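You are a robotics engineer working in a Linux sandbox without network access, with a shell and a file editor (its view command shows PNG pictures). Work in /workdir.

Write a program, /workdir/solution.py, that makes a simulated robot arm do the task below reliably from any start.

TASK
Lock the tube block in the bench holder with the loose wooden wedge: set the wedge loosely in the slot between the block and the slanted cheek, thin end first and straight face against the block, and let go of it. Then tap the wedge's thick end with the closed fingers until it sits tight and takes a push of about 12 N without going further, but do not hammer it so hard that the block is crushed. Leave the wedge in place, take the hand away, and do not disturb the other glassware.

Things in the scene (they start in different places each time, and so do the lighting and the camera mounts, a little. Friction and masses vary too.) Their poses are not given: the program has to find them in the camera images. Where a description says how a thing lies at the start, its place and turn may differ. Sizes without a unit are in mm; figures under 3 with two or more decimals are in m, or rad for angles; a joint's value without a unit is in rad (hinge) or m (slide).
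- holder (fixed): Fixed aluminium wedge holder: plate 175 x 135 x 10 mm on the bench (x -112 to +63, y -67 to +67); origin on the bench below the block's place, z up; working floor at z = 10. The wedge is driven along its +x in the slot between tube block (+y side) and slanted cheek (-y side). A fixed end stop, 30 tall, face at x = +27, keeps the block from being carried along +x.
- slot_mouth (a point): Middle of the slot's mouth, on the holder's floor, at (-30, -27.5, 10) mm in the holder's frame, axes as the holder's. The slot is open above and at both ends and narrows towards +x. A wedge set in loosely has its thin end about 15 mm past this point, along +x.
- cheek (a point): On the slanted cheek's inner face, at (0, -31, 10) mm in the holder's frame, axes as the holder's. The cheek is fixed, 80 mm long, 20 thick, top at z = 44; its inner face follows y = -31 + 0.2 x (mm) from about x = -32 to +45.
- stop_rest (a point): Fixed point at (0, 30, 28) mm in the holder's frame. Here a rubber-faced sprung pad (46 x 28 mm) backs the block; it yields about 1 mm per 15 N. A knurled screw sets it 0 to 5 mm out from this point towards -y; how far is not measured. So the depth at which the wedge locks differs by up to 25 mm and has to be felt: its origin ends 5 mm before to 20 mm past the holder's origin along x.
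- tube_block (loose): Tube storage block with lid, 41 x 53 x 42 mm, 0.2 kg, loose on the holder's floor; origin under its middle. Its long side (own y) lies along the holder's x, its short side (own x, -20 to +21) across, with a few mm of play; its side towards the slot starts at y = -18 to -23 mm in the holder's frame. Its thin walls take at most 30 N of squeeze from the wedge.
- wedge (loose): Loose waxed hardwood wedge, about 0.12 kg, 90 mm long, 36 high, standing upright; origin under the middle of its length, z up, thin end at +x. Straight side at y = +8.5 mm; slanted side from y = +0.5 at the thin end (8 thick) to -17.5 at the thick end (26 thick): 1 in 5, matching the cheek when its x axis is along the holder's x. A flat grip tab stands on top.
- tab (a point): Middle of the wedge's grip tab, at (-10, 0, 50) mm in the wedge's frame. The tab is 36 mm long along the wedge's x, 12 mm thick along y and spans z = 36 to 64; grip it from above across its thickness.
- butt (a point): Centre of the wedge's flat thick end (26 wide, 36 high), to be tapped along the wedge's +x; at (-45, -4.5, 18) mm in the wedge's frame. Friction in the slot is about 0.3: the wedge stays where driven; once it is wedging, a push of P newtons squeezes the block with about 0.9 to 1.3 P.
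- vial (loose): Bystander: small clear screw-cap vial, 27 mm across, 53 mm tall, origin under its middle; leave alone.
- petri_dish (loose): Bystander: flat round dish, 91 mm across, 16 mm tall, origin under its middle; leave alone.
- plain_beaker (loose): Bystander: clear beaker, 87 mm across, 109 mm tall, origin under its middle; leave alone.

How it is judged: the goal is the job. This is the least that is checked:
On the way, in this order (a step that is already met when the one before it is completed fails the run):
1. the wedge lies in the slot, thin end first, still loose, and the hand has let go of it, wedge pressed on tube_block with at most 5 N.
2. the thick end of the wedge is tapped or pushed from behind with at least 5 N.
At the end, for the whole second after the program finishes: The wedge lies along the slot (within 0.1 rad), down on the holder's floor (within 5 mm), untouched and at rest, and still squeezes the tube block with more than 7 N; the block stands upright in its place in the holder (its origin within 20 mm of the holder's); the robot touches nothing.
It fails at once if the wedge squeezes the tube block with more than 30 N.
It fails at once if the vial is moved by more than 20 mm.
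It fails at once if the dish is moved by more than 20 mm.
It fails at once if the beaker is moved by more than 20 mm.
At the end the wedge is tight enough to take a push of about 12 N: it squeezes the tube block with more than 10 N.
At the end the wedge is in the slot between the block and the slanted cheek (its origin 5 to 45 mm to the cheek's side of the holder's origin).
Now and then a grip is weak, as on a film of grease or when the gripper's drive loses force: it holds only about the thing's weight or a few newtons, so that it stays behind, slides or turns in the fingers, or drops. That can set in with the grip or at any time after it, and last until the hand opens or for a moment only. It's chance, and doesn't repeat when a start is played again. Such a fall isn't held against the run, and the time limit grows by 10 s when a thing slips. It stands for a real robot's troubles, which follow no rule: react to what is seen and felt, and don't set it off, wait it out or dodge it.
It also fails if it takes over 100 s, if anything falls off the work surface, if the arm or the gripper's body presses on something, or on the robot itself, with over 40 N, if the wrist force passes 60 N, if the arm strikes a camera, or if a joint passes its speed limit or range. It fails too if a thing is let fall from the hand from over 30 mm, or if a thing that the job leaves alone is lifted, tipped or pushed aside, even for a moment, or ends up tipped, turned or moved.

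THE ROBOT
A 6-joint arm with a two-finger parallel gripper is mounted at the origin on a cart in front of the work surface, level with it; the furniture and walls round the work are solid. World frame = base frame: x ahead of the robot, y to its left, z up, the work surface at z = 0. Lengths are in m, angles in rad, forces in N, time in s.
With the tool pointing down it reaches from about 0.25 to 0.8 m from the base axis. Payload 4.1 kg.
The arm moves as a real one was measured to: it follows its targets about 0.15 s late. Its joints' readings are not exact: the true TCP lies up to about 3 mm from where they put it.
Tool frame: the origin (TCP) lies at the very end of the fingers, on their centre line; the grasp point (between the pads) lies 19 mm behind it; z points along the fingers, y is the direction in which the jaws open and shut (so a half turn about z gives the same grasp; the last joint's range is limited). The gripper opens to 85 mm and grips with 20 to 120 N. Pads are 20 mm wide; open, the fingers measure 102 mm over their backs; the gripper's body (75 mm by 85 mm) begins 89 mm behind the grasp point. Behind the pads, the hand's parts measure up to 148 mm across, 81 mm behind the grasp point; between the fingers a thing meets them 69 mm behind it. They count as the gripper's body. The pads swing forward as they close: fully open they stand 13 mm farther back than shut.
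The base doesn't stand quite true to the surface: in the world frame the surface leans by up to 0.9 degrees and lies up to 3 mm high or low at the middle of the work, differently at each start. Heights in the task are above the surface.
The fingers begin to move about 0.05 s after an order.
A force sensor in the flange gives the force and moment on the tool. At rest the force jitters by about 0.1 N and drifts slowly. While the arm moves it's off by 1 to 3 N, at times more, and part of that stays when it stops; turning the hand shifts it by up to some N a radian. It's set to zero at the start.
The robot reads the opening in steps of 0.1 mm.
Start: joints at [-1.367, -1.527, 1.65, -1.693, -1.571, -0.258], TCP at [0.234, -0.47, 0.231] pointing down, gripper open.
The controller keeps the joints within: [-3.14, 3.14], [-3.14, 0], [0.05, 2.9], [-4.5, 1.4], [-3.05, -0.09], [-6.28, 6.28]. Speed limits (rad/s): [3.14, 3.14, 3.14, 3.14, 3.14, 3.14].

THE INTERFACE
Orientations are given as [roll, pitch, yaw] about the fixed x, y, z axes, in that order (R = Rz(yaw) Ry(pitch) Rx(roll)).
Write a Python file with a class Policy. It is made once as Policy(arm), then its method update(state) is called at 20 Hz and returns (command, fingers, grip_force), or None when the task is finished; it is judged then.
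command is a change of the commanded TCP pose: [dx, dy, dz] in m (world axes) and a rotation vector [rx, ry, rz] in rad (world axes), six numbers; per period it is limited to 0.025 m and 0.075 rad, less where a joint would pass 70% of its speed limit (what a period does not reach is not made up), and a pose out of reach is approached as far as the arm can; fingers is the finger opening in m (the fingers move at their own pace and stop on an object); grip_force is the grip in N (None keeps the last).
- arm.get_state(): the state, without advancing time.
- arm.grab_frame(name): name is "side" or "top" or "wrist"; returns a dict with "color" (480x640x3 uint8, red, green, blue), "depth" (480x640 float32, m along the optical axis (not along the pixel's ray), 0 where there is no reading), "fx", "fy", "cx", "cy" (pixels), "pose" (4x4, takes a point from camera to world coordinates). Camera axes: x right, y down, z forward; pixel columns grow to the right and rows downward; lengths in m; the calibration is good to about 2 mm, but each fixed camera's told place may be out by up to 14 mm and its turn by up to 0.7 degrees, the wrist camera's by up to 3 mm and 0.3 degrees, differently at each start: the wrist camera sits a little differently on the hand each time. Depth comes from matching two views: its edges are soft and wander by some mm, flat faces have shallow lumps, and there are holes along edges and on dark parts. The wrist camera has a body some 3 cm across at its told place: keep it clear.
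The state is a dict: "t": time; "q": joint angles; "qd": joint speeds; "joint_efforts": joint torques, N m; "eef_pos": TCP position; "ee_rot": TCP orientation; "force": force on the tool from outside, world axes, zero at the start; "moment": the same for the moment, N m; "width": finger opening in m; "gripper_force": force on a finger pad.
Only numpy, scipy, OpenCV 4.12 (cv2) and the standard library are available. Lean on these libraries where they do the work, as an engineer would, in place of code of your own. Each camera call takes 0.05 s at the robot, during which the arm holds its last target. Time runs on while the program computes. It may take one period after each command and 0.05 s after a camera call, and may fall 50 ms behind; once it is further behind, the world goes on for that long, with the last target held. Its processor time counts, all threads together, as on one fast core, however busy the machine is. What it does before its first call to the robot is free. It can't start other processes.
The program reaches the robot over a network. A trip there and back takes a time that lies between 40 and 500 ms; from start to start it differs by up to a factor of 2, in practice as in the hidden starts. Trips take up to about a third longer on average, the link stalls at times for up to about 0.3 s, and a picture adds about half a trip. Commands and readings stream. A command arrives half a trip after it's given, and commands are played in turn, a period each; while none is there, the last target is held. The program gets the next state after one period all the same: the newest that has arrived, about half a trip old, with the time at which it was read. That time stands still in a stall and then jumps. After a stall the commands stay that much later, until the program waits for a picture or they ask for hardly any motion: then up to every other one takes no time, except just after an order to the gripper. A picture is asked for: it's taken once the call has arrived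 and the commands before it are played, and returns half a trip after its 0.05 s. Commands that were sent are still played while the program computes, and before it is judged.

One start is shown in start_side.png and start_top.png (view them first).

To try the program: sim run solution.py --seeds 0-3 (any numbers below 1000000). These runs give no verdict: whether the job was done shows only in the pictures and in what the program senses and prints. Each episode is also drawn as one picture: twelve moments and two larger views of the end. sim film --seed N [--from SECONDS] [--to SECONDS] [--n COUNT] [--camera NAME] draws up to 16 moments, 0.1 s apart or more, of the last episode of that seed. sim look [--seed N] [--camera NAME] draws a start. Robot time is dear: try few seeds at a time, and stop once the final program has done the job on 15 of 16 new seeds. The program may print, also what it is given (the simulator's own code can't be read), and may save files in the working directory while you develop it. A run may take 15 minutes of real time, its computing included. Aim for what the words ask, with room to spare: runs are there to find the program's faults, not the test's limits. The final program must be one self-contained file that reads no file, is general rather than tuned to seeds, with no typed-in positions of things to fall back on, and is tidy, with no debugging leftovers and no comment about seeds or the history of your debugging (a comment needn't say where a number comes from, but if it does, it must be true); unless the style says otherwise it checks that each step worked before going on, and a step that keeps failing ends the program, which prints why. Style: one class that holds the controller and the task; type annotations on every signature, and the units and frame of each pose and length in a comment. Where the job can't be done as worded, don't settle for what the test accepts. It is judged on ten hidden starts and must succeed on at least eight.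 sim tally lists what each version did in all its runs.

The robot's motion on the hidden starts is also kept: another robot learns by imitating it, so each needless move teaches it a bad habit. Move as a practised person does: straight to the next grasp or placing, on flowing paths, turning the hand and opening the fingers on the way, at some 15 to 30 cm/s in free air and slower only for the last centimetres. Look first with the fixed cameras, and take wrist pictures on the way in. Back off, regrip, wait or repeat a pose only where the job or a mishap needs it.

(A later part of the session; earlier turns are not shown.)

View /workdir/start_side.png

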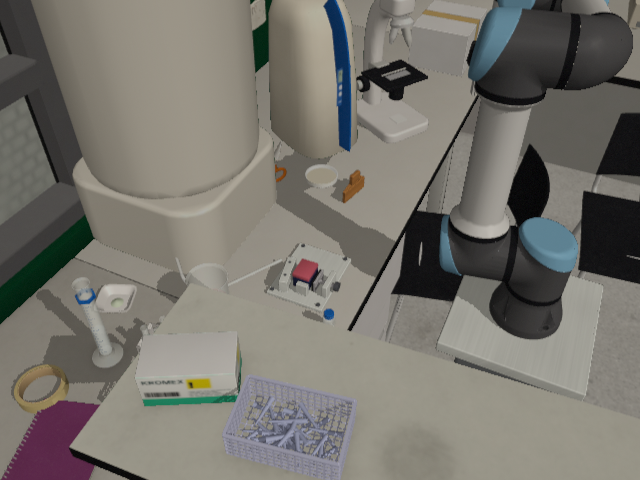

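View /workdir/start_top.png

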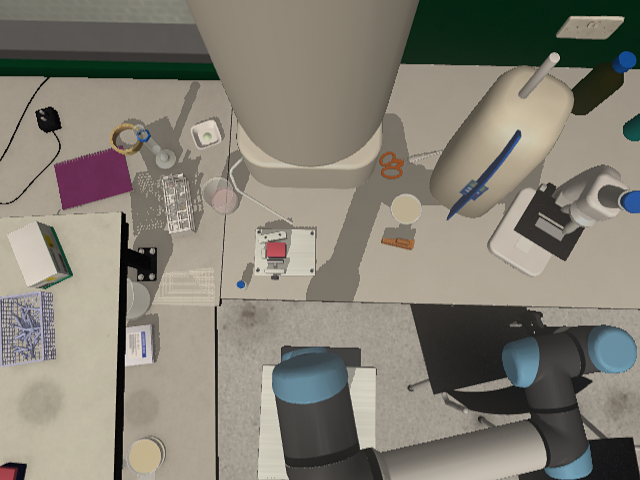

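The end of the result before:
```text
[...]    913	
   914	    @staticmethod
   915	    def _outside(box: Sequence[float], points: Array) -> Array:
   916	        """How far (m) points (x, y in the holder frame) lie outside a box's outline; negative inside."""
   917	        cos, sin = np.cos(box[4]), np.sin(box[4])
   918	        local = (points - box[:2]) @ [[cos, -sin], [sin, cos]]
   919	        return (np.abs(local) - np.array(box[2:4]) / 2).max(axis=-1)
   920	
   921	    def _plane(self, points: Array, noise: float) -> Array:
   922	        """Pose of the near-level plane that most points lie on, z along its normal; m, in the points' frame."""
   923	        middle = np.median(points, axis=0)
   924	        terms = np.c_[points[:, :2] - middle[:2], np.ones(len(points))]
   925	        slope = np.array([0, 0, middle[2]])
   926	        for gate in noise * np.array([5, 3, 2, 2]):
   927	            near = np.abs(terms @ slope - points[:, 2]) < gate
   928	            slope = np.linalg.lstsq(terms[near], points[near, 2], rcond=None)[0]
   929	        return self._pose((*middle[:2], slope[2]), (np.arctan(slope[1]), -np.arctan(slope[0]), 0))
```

```bash
cd /workdir; sed -n 244,480p solution.py
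```

```bash
cd /workdir; sed -n 480,712p solution.py; awk 'length>120{print FILENAME": "FNR": "length}' solution.py
```

```text
        width = self.state["width"]

        def grip_changed() -> bool:
            """Tell whether the wedge is slipping, and ease the grip on nearing the holder."""
            if self.opening > 0:
                return not self._holding()
            if not self._firm() or self.state["width"] < width - 0.0008:
                return True
            if np.linalg.norm(self.target[:3, 3] - end) < 0.12:
                self._ease_grip()
            return False

        return (yield from self._move(route, view, stop=grip_changed))

    def _set_in_slot(self) -> Steps:
        """Slide the thin end in midway between block and cheek, set the wedge down, let go and draw back."""
        in_hand = np.linalg.inv(self.target) @ self.wedge  # wedge pose, tool frame
        play = self.block_side - STRAIGHT_Y - (ON_CHEEK_Y + TAPER * LOOSE_X) - 0.036 * SWING_TILT * self.swing  # m
        gap = np.clip(play / 2, 0.001, 0.004)  # m, from the cheek
        route = [self._apply(self.holder @ self._in_line(x, gap, height, self.swing), TIP) for x, height in (
            (VIEW_X + 0.009, 0.007), (LOOSE_X - 0.018, 0.005), (LOOSE_X, 0.003), (LOOSE_X, 0.0003))]
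        goal = self.holder @ self._in_line(LOOSE_X, gap, 0, self.swing) @ np.linalg.inv(in_hand)  # TCP pose, world
        yield from self._move(route, goal, speed=0.10, end_speed=0.02,
                              turn_by=0.4 + 0.5 * self.swing, lead=self._apply(in_hand, TIP))
        yield from self._let_go()
        self.wedge = self.holder @ self._in_line(LOOSE_X, gap, 0)
        self.tapper = self._tapping_hand()
        over = self.target[:3, 3] - 0.025 * self.holder[:3, 0] + 0.020 * self.holder[:3, 2]
        behind = self._tapper_at(LOOSE_X - 0.010)[:3, 3] + self.holder[:3, :3] @ (0, gap + 0.006 * self.swing, 0.034)
        yield from self._move([over, behind], self.tapper, speed=0.15)

    def _find_wedge_again(self) -> Steps:
        """After a mishap, open the hand and look for the wedge, first where it should be."""
        self.opening = max(self.opening, TAB_THICKNESS + SPARE_OPENING)
        yield from self._wait(lambda: self.state["width"] > self.opening - 0.002
                              and np.abs(self.state["qd"]).max() < 0.005, 1.5)
        self.target = self._tcp()
        astride, self.astride = self.astride, False
        if astride and self._see_wedge(self._grab("wrist")) and self._upright():
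            return
        for camera in ("side", "top", None):
            self.wedge = self._on_bench(self._apply(self.wedge, (0, 0, 0.025)), self._heading(self.wedge))
            yield from self._go_to_view()
            frame = self._grab("wrist")
            if self._see_wedge(frame):
                self._choose_grasp()
                return
            if camera:
                self._see_wedge(self._grab_levelled(camera))
        raise RuntimeError("no camera finds the wedge")

    def _stand_up(self) -> Steps:
        """Take a fallen wedge by the ends of its tab and put it down upright, or first where there is room for that."""
        grasp, cost = self._righting_grasp(self.wedge)
        rest = UPRIGHT
        if cost > TIGHT:
            grasp = min((self._grasp_lying(self.wedge, slant, -1) for slant in (-0.15, -0.4)),
                        key=lambda hand: self._crowding(hand[None], UPPER_BALLS))
            rest = np.linalg.inv(self._on_bench(self._apply(self.wedge, TAB), self._heading(self.wedge))) @ self.wedge
            rest[2, 3] = STRAIGHT_Y
            if self._crowding(grasp[None], UPPER_BALLS) > TOUCHING:
                raise RuntimeError("the wedge has fallen over where the hand cannot get at it")
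        print("The wedge has fallen over; " + ("standing it up." if rest is UPRIGHT else "moving it into the open."))
        if (yield from self._grip(grasp, TAB_LENGTH)):
            in_hand = np.linalg.inv(self.target) @ self.wedge  # wedge pose, tool frame
            yield from self._move([self.target[:3, 3] + (0, 0, 0.024)], self.target)
            self.wedge = self.target @ in_hand
            if self._holding():
                yield from self._put_down(rest)
        yield from self._let_go()
        yield from self._move([self.target[:3, 3] + (0, 0, 0.045)], self.target)
        self.astride = False

    def _put_down(self, rest: Array) -> Steps:
        """Put the held wedge on the nearest free piece of bench, at rest (pose from the point under its tab)."""
        in_hand = np.linalg.inv(self.target) @ self.wedge  # wedge pose, tool frame
        tab = self._apply(self.wedge, TAB)  # world
        wedge = self._free_place(in_hand, rest)
        hand, end = wedge @ np.linalg.inv(in_hand), self._apply(wedge, TAB) + (0, 0, 0.001)
        way = np.linalg.norm((end - tab)[:2]) + 0.1 * self._angle(self.target, hand)  # m
        if way > 0.015:
            over = max(tab[2], end[2] + 0.020)
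            yield from self._move([np.r_[tab[:2], over], np.r_[end[:2], over]], hand, speed=0.15,
                                  lead=self._apply(in_hand, TAB), stop=lambda: not self._holding())
        if self._holding():
            self._ease_grip()
            self.astride = yield from self._move([end], hand, speed=0.022, turn_by=0.5, lead=self._apply(in_hand, TAB),
                                                  stop=lambda: not self._holding())
        self.wedge = self.target @ in_hand

    def _ease_grip(self) -> None:
        """Open the fingers by the hair that leaves EASY_GRIP on the pads."""
        squash = (self.thickness - self.state["width"]) * EASY_GRIP / max(self.state["gripper_force"], 1.0)  # m
        self.opening = self.thickness - np.clip(squash, 0.0004, 0.0015)

    def _let_go(self) -> Steps:
        """Let the arm catch up with its target, then open the fingers clear of the tab."""
        yield from self._wait(lambda: False, 0.1)
        self.opening = self.thickness + 0.7 * SPARE_OPENING
        if not (yield from self._wait(lambda: self.state["width"] > self.thickness + 0.004, 2.0)):
            raise RuntimeError("the fingers do not open")

    def _drive_wedge(self) -> Steps:
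        """Slide the wedge until it binds, tap it tight, prove it and take the hand away."""
        depth, push = yield from self._slide_until_snug()
        yield from self._move([self._tapper_at(depth - TAP_BACK)[:3, 3]], self.tapper, speed=0.05)
        yield from self._wait(lambda: self._depth() < depth - 0.7 * TAP_BACK, 1.0)
        while True:
            depth += np.clip((TIGHT_PUSH + 1 - push) / PUSH_RATE, 0.0005, 0.0018)
            if depth > DEEPEST_X:
                raise RuntimeError("the wedge does not bind in the slot")
            push, seat = yield from self._tap(depth)
            if push >= TIGHT_PUSH:
                proof, reached = yield from self._tap(depth - 0.0002)
                if proof >= PROOF_PUSH and reached < seat + 0.0002:
                    break
                if push > HARDEST_PUSH:
                    raise RuntimeError("the wedge still gives way, and harder taps could crush the block")
        back = self._tapper_at(depth - 0.015)[:3, 3]
        yield from self._move([back, back - 0.08 * self.tapper[:3, 2]], self.tapper)
        self.wedge = self.holder @ self._in_line(seat, 0, 0)
        if not (self._see_wedge(self._grab("wrist")) and self._in_slot(FREE_X, DEEPEST_X)):
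            raise RuntimeError("the wedge took the push but is not seen lying true in the slot")
        print(f"Locked: the wedge took {proof:.1f} N without going further.")

    def _slide_until_snug(self) -> Steps:
        """Come down behind the butt and slide the wedge on until it resists. Returns the depth (m) and push (N)."""
        butt = self._apply(np.linalg.inv(self.holder) @ self.wedge, BUTT)  # holder frame
        start = butt[0] - BUTT[0]
        aside = (butt[1] - BUTT[1] - ON_CHEEK_Y - TAPER * start) * self.holder[:3, 1]  # m, world; fades as it slides
        route = [self._tapper_at(x)[:3, 3] + share * aside
                 for x, share in ((start - 0.011, 1), (start - 0.003, 1), (FREE_X - 0.010, 0), (FREE_X, 0))]
        self.opening = 0.0
        yield from self._move(route, self.tapper, speed=0.09, end_speed=0.015, onward_speed=0.015)
        depth, sliding = FREE_X, [self._push()]
        while depth < DEEPEST_X:
            if self._depth() < FREE_X:
                sliding.append(self._push())
            push = max(self._push() - np.median(sliding), 0)
            if push > SNUG_PUSH:
                return depth, min(push + (depth - self._depth()) * PUSH_RATE / 2, PROOF_PUSH)
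            # However late the reading is, the target leads it by no more than a safe push.
            limit = max(self._depth(), FREE_X - 0.002) + (TIGHT_PUSH - push) / PUSH_RATE
            depth += np.clip(limit - depth, 0, 0.015 * PERIOD)
            yield self._tapper_at(depth)
        raise RuntimeError("the wedge does not bind in the slot")

    def _tap(self, depth: float) -> Steps:
        """Tap to a depth (m) and draw back. Returns the peak push (N) and the depth the fingers reached (m)."""
        start = (self.target[:3, 3] - self.tapper[:3, 3]) @ self.holder[:3, 0]
        ease = (1 - np.cos(np.linspace(0, np.pi, 5)[1:])) / 2
        stroke = np.r_[start + ease * (depth - start), depth, depth, depth - ease * TAP_BACK]
        pushes, depths = [], []
        for tick in range(round(1.8 / PERIOD)):
            yield self._tapper_at(stroke[min(tick, len(stroke) - 1)])
            pushes.append(self._push())
            depths.append(self._depth())
            if tick >= len(stroke) - 1 and max(depths) > depth - 0.6 * TAP_BACK > depths[-1] + 0.0003:
                break
        clear = np.array(depths) < min(depths) + 0.001
        return max(pushes) - np.median(np.array(pushes)[clear]), max(depths)

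    def _tapper_at(self, depth: float) -> Array:
        """TCP pose (world) that drives the wedge's origin along the cheek to x = depth (m, holder frame)."""
        return self._pose(depth * self.holder[:3, :3] @ (1, TAPER, 0)) @ self.tapper

    def _depth(self) -> float:
        """The wedge's x (m, holder frame) that the measured TCP stands for."""
        return (self.state["eef_pos"] - self.tapper[:3, 3]) @ self.holder[:3, 0]

    def _push(self) -> float:
        """The hand's push along the slot (N), with the sensor's offset still in it."""
        return -self.state["force"] @ self.holder[:3, 0]

    def _holding(self) -> bool:
        return abs(self.state["width"] - self.thickness) < 0.005 and self.state["gripper_force"] > 0.2

    def _firm(self) -> bool:
        return self.state["gripper_force"] > 0.6 * GRIP

    def _upright(self) -> bool:
        return self.wedge[2, 2] > 0.7

    def _in_slot(self, nearest: float, farthest: float) -> bool:
        """Whether the wedge stands along the slot with its origin between two x (m, holder frame)."""
        wedge = np.linalg.inv(self.holder) @ self.wedge  # pose, holder frame
        x, _, z = wedge[:3, 3]
        gap = self._apply(wedge, TIP)[1] - TIP[1] - (ON_CHEEK_Y + TAPER * x)  # m, thin end to cheek
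        turn = self._angle(self.holder, self.wedge)
        return nearest < x < farthest and -0.003 < gap < 0.011 and abs(z - FLOOR) < 0.004 and turn < 0.12

    # ---------------------------------------------------------------- planning

    def _in_line(self, x: float, gap: float, height: float, swing: float = 0.0) -> Array:
        """Pose (holder frame) of a wedge along the slot at x, a gap off the cheek and a height off the floor (m).

        A swing of up to 1 turns and tips it about its thin end, taking the hand away from the cheek's side.
        """
        corner = np.array([TIP[0], STRAIGHT_Y, 0])  # wedge frame
        turn = np.interp(x, (VIEW_X, LOOSE_X), SWING_TURNS)
        return (self._pose((x, ON_CHEEK_Y + TAPER * x + gap, FLOOR + height))
                @ self._pose(corner, (-swing * SWING_TILT, 0, -swing * turn)) @ self._pose(-corner))

    def _slot_view(self, swing: float) -> Array:
        """Wedge pose (world) just behind the slot, from where the wrist camera sees both."""
        return self.holder @ self._in_line(VIEW_X, 0.003 + 0.008 * swing, VIEW_HEIGHT, swing)

    def _grasp(self, lean: float) -> Array:
        """TCP pose (wedge frame) with the pads on the tab and their lower corners clear of the wedge's body."""
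        height = 0.0405 + PAD_HALF * abs(np.sin(lean))
        return self._pose((TAB[0] + 0.010 * np.tan(lean), 0, height), (np.pi, -lean, 0))

    def _choose_grasp(self) -> None:
        """Choose the lean and swing that leave the hand room both at the wedge and at the slot."""
        def cost(choice: tuple[float, float]) -> float:
            lean, swing = choice
            grasp = self._grasp(lean)
            hands = [self.wedge @ grasp, self.wedge @ grasp @ self._pose((0, 0, -0.04)),
                     self._slot_view(swing) @ grasp, self.holder @ self._in_line(LOOSE_X, 0.002, 0, swing) @ grasp]
            return self._crowding(np.array(hands), UPPER_BALLS) + 0.2 * abs(lean - LEAN) + 0.2 * swing
        self.lean, self.swing = min(product(LEANS, (0.0, 0.5, 1.0)), key=cost)

    def _grasp_lying(self, wedge: Array, slant: float, camera_side: int) -> Array:
        """TCP pose (world) across the tab's length of a wedge lying at a pose (world), as low as the fingertips can go.

        The hand slants (rad) towards the tab's top; the camera is on that side (+1) or the other (-1).
        """
        down = -np.sign(wedge[2, 1])  # +1 where the wedge's y points down
        along = np.array([0, down * np.cos(slant), -np.sin(slant)])  # tool z, wedge frame
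        camera = camera_side * np.array([0, down * np.sin(slant), np.cos(slant)])  # tool x
        hand = self._pose(TAB + (0, 0, 0.003 * (slant < 0)))
        hand[:3, :3] = np.c_[camera, np.cross(along, camera), along]
        hand = wedge @ hand
        room = min(tip[2] - self._ground(tip) for tip in self._apply(hand, WIDE_TIPS))
        return self._pose((0, 0, max(0.002 - room, -0.004))) @ hand

    def _righting_grasp(self, wedge: Array) -> tuple[Array, float]:
```

```text
    def _righting_grasp(self, wedge: Array) -> tuple[Array, float]:
        """The best TCP pose (world) from which to turn up a wedge lying at a pose (world), and its cost."""
        options = []
        for slant in (0.3, 0.45, 0.6):
            hand = self._grasp_lying(wedge, slant, 1)
            options.append((hand, self._crowding(hand[None], UPPER_BALLS) + self._strain(hand) + 0.3 * (0.6 - slant)))
        return min(options, key=lambda option: option[1])

    def _free_place(self, in_hand: Array, rest: Array) -> Array:
        """The handiest pose (world) on the open bench for the held wedge (pose in the tool frame) at rest."""
        balls = self._balls_with_wedge(in_hand)
        tab = self._apply(self.wedge, TAB)  # world
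        shifts = (0, -0.03, 0.03, -0.07, 0.07, -0.12, 0.12)  # m
        choices = [(2 * np.hypot(x, y) + 0.1 * abs(turn), x, y, turn)
                   for x, y, turn in product(shifts, shifts, np.radians([0, -45, 45, -90, 90]))]
        best, best_cost = None, TOUCHING + 0.3
        for effort, x, y, turn in sorted(choices):
            if effort > best_cost:
                break
            wedge = self._on_bench(tab + (x, y, 0), self._heading(self.wedge) + turn) @ rest
            hand = wedge @ np.linalg.inv(in_hand)
            corners = self._apply(wedge, np.vstack(WEDGE_PARTS))
            off_plate = self._outside(PLATE, self._apply(np.linalg.inv(self.holder), corners)[:, :2]).min()
            if off_plate < 0.012 or corners[:, 0].min() < self.bench_front + 0.015:
                continue
            cost = effort + self._crowding(hand[None], balls) + self._strain(hand)
            if rest is not UPRIGHT and cost < best_cost:
                cost += 2 * self._righting_grasp(wedge)[1]
            if cost < best_cost:
                best, best_cost = wedge, cost
        if best is None:
            raise RuntimeError("there is no free place to put the wedge down")
        return best

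    def _tapping_hand(self) -> Array:
        """TCP pose (world) with the closed fingertips' edge on the butt of a wedge at holder x = 0."""
        butt = self.holder @ self._in_line(0, 0, 0) @ self._pose(BUTT + (0, 0, 0.002))

        def hand(lean: float, roll: float) -> Array:
            return (butt @ self._pose((0, 0.008 * roll, 0), (roll, 0, 0)) @ self._pose(angles=(np.pi, -lean, 0))
                    @ self._pose((-PAD_HALF, -self.jaw_offset, 0)))

        def cost(angles: tuple[float, float]) -> float:
            pose = hand(*angles)
            hands = [self._pose(x * self.holder[:3, :3] @ (1, TAPER, 0)) @ pose for x in (LOOSE_X - 0.012, -0.025, 0.02)]
            return self._crowding(np.array(hands), UPPER_BALLS) + 0.5 * self._angle(self.target, pose)
        return hand(*min(product(LEANS[LEANS >= LEAN], np.radians([0, -4, -8, -12, -17])), key=cost))

    def _crowding(self, hands: Array, balls: Array) -> float:
        """How far balls (m, tool frame) at the TCP poses (world) lack room: 0 with ROOM to spare, about 1 on touching."""
        centres = np.einsum("pij,bj->pbi", hands[:, :3, :3], balls[:, :3]) + hands[:, None, :3, 3]
        links = self._wrist_links(hands)
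        centres = np.concatenate([centres, links], axis=1)
        radii = np.r_[balls[:, 3], [LINK_RADIUS] * links.shape[1]]
        distance, _ = self.surroundings.query(centres - self.top_offset, distance_upper_bound=ROOM + radii.max())
        lack = np.maximum(1 - (distance - radii) / ROOM, 0).max(axis=1)
        return float(np.sqrt(np.mean(lack ** 4)))

    @staticmethod
    def _wrist_links(hands: Array) -> Array:
        """For each TCP pose (world), points (m, world) along the two links that join the wrist to the forearm."""
        wrist = hands[:, :3, 3] - WRIST_LENGTH * hands[:, :3, 2]
        radius = np.maximum(np.hypot(wrist[:, 0], wrist[:, 1]), WRIST_OFFSET)
        base_turn = np.arctan2(wrist[:, 1], wrist[:, 0]) - np.arcsin(WRIST_OFFSET / radius)
        left = np.c_[-np.sin(base_turn), np.cos(base_turn), 0 * base_turn]
        inward = np.cross(left, hands[:, :3, 2])
        inward /= np.linalg.norm(inward, axis=1, keepdims=True)
        return np.stack([wrist + back * inward - aside * left
                         for back, aside in ((0.05, 0), (0.1, 0), (0.1, WRIST_OFFSET / 2), (0.1, WRIST_OFFSET))], axis=1)

    def _roomiest(self, routes: list[tuple[float, list[Array]]], goal: Array, balls: Array) -> list[Array]:
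        """Of routes given as (detour in m, points from the TCP on, world), the best one's points after the first."""
        def cost(route: tuple[float, list[Array]]) -> float:
            return self._crowding(self._path(route[1], goal, 1.0, 20), balls) + 0.3 * route[0]
        return min(routes, key=cost)[1][1:]

    def _balls_with_wedge(self, in_hand: Array) -> Array:
        """The balls (m, tool frame) of the hand and of the wedge that it holds at this pose (tool frame)."""
        return np.vstack([HAND_BALLS, np.c_[self._apply(in_hand, WEDGE_BALLS[:, :3]), WEDGE_BALLS[:, 3]]])

    def _strain(self, hand: Array) -> float:
        """A cost for TCP poses (world) that fold the wrist in towards the base or stretch it out: 1 per 5 cm."""
        radius = np.hypot(*self._apply(hand, (0, 0, -WRIST_LENGTH))[:2])
        return max(0.36 - radius, radius - 0.75, 0) / 0.05

    def _on_bench(self, point: Array, heading: float) -> Array:
        """Pose (world) that stands on the bench under a point (m, world), its x at a heading (rad)."""
        foot = self._apply(np.linalg.inv(self.bench), point) * (1, 1, 0)
        return self.bench @ self._pose(foot, (0, 0, heading))

    def _ground(self, point: Array) -> float:
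        """Height (m, world) of the bench or the holder's floor under a point (m, world)."""
        on_plate = self._outside(PLATE, self._apply(np.linalg.inv(self.holder), point)[:2]) < 0.003
        return self._on_bench(point, 0.0)[2, 3] + FLOOR * on_plate

    # ---------------------------------------------------------------- motion

    def _path(self, points: Sequence[Array], goal: Array, turn_by: float, count: int,
              lead: Sequence[float] = (0, 0, 0)) -> Array:
        """Evenly spaced TCP poses (world) that take the lead point (m, tool frame) along a spline (m, world).

        The hand turns from its present attitude to the goal pose's within the share turn_by of the way.
        """
        degree = min(2, len(points) - 1)
        knots = np.r_[[0] * degree, np.linspace(0, 1, len(points) - degree + 1), [1] * degree]
        curve = BSpline(knots, np.array(points), degree)
        fine = np.linspace(0, 1, 400)
        length = np.r_[0, np.cumsum(np.linalg.norm(np.diff(curve(fine), axis=0), axis=1) + 1e-9)]
        share = np.linspace(0, 1, count)
        turn = Rotation.from_matrix(goal[:3, :3] @ self.target[:3, :3].T).as_rotvec()
        poses = np.tile(np.eye(4), (count, 1, 1))
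        poses[:, :3, :3] = Rotation.from_rotvec(np.outer(np.minimum(share / turn_by, 1), turn)).as_matrix() @ self.target[:3, :3]
        poses[:, :3, 3] = curve(np.interp(share * length[-1], length, fine)) - poses[:, :3, :3] @ lead
        return poses

    def _move(self, points: Sequence[Array], goal: Array, speed: float = SPEED, end_speed: float = SPEED,
              onward_speed: float = 0.0, turn_by: float = 1.0, lead: Sequence[float] = (0, 0, 0),
              stop: Callable[[], bool] | None = None) -> Steps:
        """Follow a spline through to the last of the points (m, world), ending in the goal pose's attitude.

        The last centimetres slow to end_speed; the move hands over at onward_speed (m/s). If stop() comes
        true, the hand brakes on its path. Returns whether it got to the end.
        """
        poses = self._path([self._apply(self.target, lead), *points], goal, turn_by, 200, lead)
        shifts = np.diff(poses[:, :3, 3], axis=0)
        attitudes = Rotation.from_matrix(poses[:, :3, :3])
        turns = (attitudes[1:] * attitudes[:-1].inv()).as_rotvec()
        lengths = np.maximum(np.linalg.norm(shifts, axis=1), TURN_RADIUS * np.linalg.norm(turns, axis=1)) + 1e-9
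        along = np.r_[0, np.cumsum(lengths)]
        curvature = np.r_[0, np.linalg.norm(np.diff(shifts / lengths[:, None], axis=0), axis=1) / lengths[1:], 0]
        speeds = np.minimum(speed, end_speed + 4 * (along[-1] - along))
        speeds = np.minimum(speeds, np.sqrt(1.5 * ACCELERATION / (uniform_filter1d(curvature, 5) + 1e-6)))
        speeds[[0, -1]] = 0, onward_speed
        speeds = np.sqrt((speeds ** 2 + 2 * ACCELERATION * np.abs(along - along[:, None])).min(axis=1))
        times = np.r_[0, np.cumsum(2 * lengths / (speeds[1:] + speeds[:-1]))]
        ticks = np.interp(np.linspace(0, times[-1], int(times[-1] / PERIOD) + 2), times, np.arange(len(poses)))

        def pose_at(tick: float) -> Array:
            index, part = divmod(min(np.interp(tick, np.arange(len(ticks)), ticks), len(shifts) - 1e-9), 1)
            pose = poses[int(index)].copy()
            pose[:3, 3] += part * shifts[int(index)]
            pose[:3, :3] = Rotation.from_rotvec(part * turns[int(index)]).as_matrix() @ pose[:3, :3]
            return pose

        for tick in range(1, len(ticks)):
            yield pose_at(tick)
            if stop and stop():
                self.stopped_at = self._tcp()
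                for extra in (0.8, 1.4, 1.8, 2.0):
                    yield pose_at(tick + extra)
                return False
        return True

    def _wait(self, done: Callable[[], bool], limit: float) -> Steps:
        """Hold the target until done() or for the limit (s). Returns done()."""
        for _ in range(round(limit / PERIOD)):
            if done():
                return True
            yield self.target
        return done()

    def _tcp(self) -> Array:
        """Measured TCP pose, world."""
        return self._pose(self.state["eef_pos"], self.state["ee_rot"])

    # ---------------------------------------------------------------- perception

    def _grab(self, camera: str) -> Frame:
        """Take a picture, with its depth holes filled, its colours as HSV and its pixels as points (m, world)."""
        frame = dict(self.arm.grab_frame(camera))
        depth = frame["depth"]
        frame["depth"] = np.where(depth > 0, depth, cv2.medianBlur(cv2.dilate(depth, np.ones((3, 3))), 3))
        frame["close"] = camera == "wrist"
        frame["hsv"] = cv2.cvtColor(frame["color"], cv2.COLOR_RGB2HSV)
        rays = np.ones((*depth.shape, 3), np.float32)
        rays[..., 0] = (np.arange(depth.shape[1]) - frame["cx"]) / frame["fx"]
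        rays[..., 1] = (np.arange(depth.shape[0])[:, None] - frame["cy"]) / frame["fy"]
        frame["points"] = cv2.transform(rays * frame["depth"][..., None], frame["pose"][:3])
        self.state = self.arm.get_state()
        return frame

    def _grab_levelled(self, camera: str) -> Frame:
        """Take a fixed camera's picture, with its pose corrected so that the bench lies at z = 0."""
        frame = self._grab(camera)
        bench = self._bench(frame, 0.004)
        level = self._pose((*bench[:2, 3], 0)) @ np.linalg.inv(bench)
        frame["pose"] = level @ frame["pose"]
        frame["points"] = cv2.transform(frame["points"], level[:3])
        return frame

    def _bench(self, frame: Frame, noise: float) -> Array:
        """Pose (world) of the bench's plane in a picture whose depths scatter by noise (m)."""
        points = frame["points"][::5, ::5].reshape(-1, 3)
        return self._plane(points[self._within_reach(points) & (np.abs(points[:, 2]) < 0.04)], noise)

    def _survey(self) -> None:
        """Find the wedge, the holder and their surroundings with the top camera."""
        for _ in range(3):
            frame = self._grab_levelled("top")
            wedge, holder = self._find_wedge(frame), self._find_holder(frame)
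            if wedge is not None and holder is not None:
                break
        else:
            raise RuntimeError(f"the top camera does not find the {'wedge' if wedge is None else 'holder'}")
        self.wedge, self.holder = wedge, holder
        self.top_wedge, self.top_holder = wedge[:3, 3].copy(), holder[:3, 3].copy()
        level = frame["points"][np.abs(frame["points"][..., 2]) < 0.004]
        self.bench_front = np.percentile(level[(np.abs(level[:, 1] - wedge[1, 3]) < 0.1) & self._within_reach(level), 0], 2)
        raised = (cv2.medianBlur(np.ascontiguousarray(frame["points"][..., 2]), 5) > 0.011) & (frame["depth"] > 0)
        points = frame["points"][raised]
        points = points[(points[:, 2] < 0.5) & (points[:, 0] > self.target[0, 3] + 0.12)]  # clear of the parked arm
        on_wedge = (np.abs(self._apply(np.linalg.inv(wedge), points)) < (0.060, 0.035, 0.075)).all(axis=1)
        on_floor = (self._outside(PLATE, self._apply(np.linalg.inv(holder), points)[:, :2]) < 0.01) & (points[:, 2] < 0.025)
        self.surroundings = cKDTree(points[~on_wedge & ~on_floor], balanced_tree=False, compact_nodes=False)

    def _see_wedge(self, frame: Frame) -> bool:
        """Update the wedge's pose from a picture. Returns whether it was seen."""
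        wedge = self._find_wedge(frame, self.wedge)
        if wedge is not None:
            self.wedge = wedge
        return wedge is not None

    def _find_wedge(self, frame: Frame, expected: Array | None = None) -> Array | None:
        """The wedge's pose (world): the best fit of its shape to a wood-coloured patch, if any fits."""
        best, best_score = None, 0.6
        for patch in self._patches(frame, cv2.inRange(frame["hsv"], (6, 100, 20), (16, 255, 255)), 2e-4, 7e-3):
            patch = self._true_up(frame, patch)
            outline, surface = self._wedge_evidence(frame, patch)
            if len(outline) < 20 or np.percentile(surface[:, 2], 90) < 0.010:
                continue
            middle = np.median(surface, axis=0)
            guesses = self._resting_poses(surface)
            if expected is not None and np.linalg.norm(middle - self._apply(expected, TAB)) < 0.08:
solution.py: 62: 123
solution.py: 65: 125
solution.py: 524: 121
solution.py: 529: 122
solution.py: 548: 121
solution.py: 591: 129
solution.py: 687: 124
solution.py: 692: 124
solution.py: 745: 126
solution.py: 763: 121
solution.py: 882: 128
```

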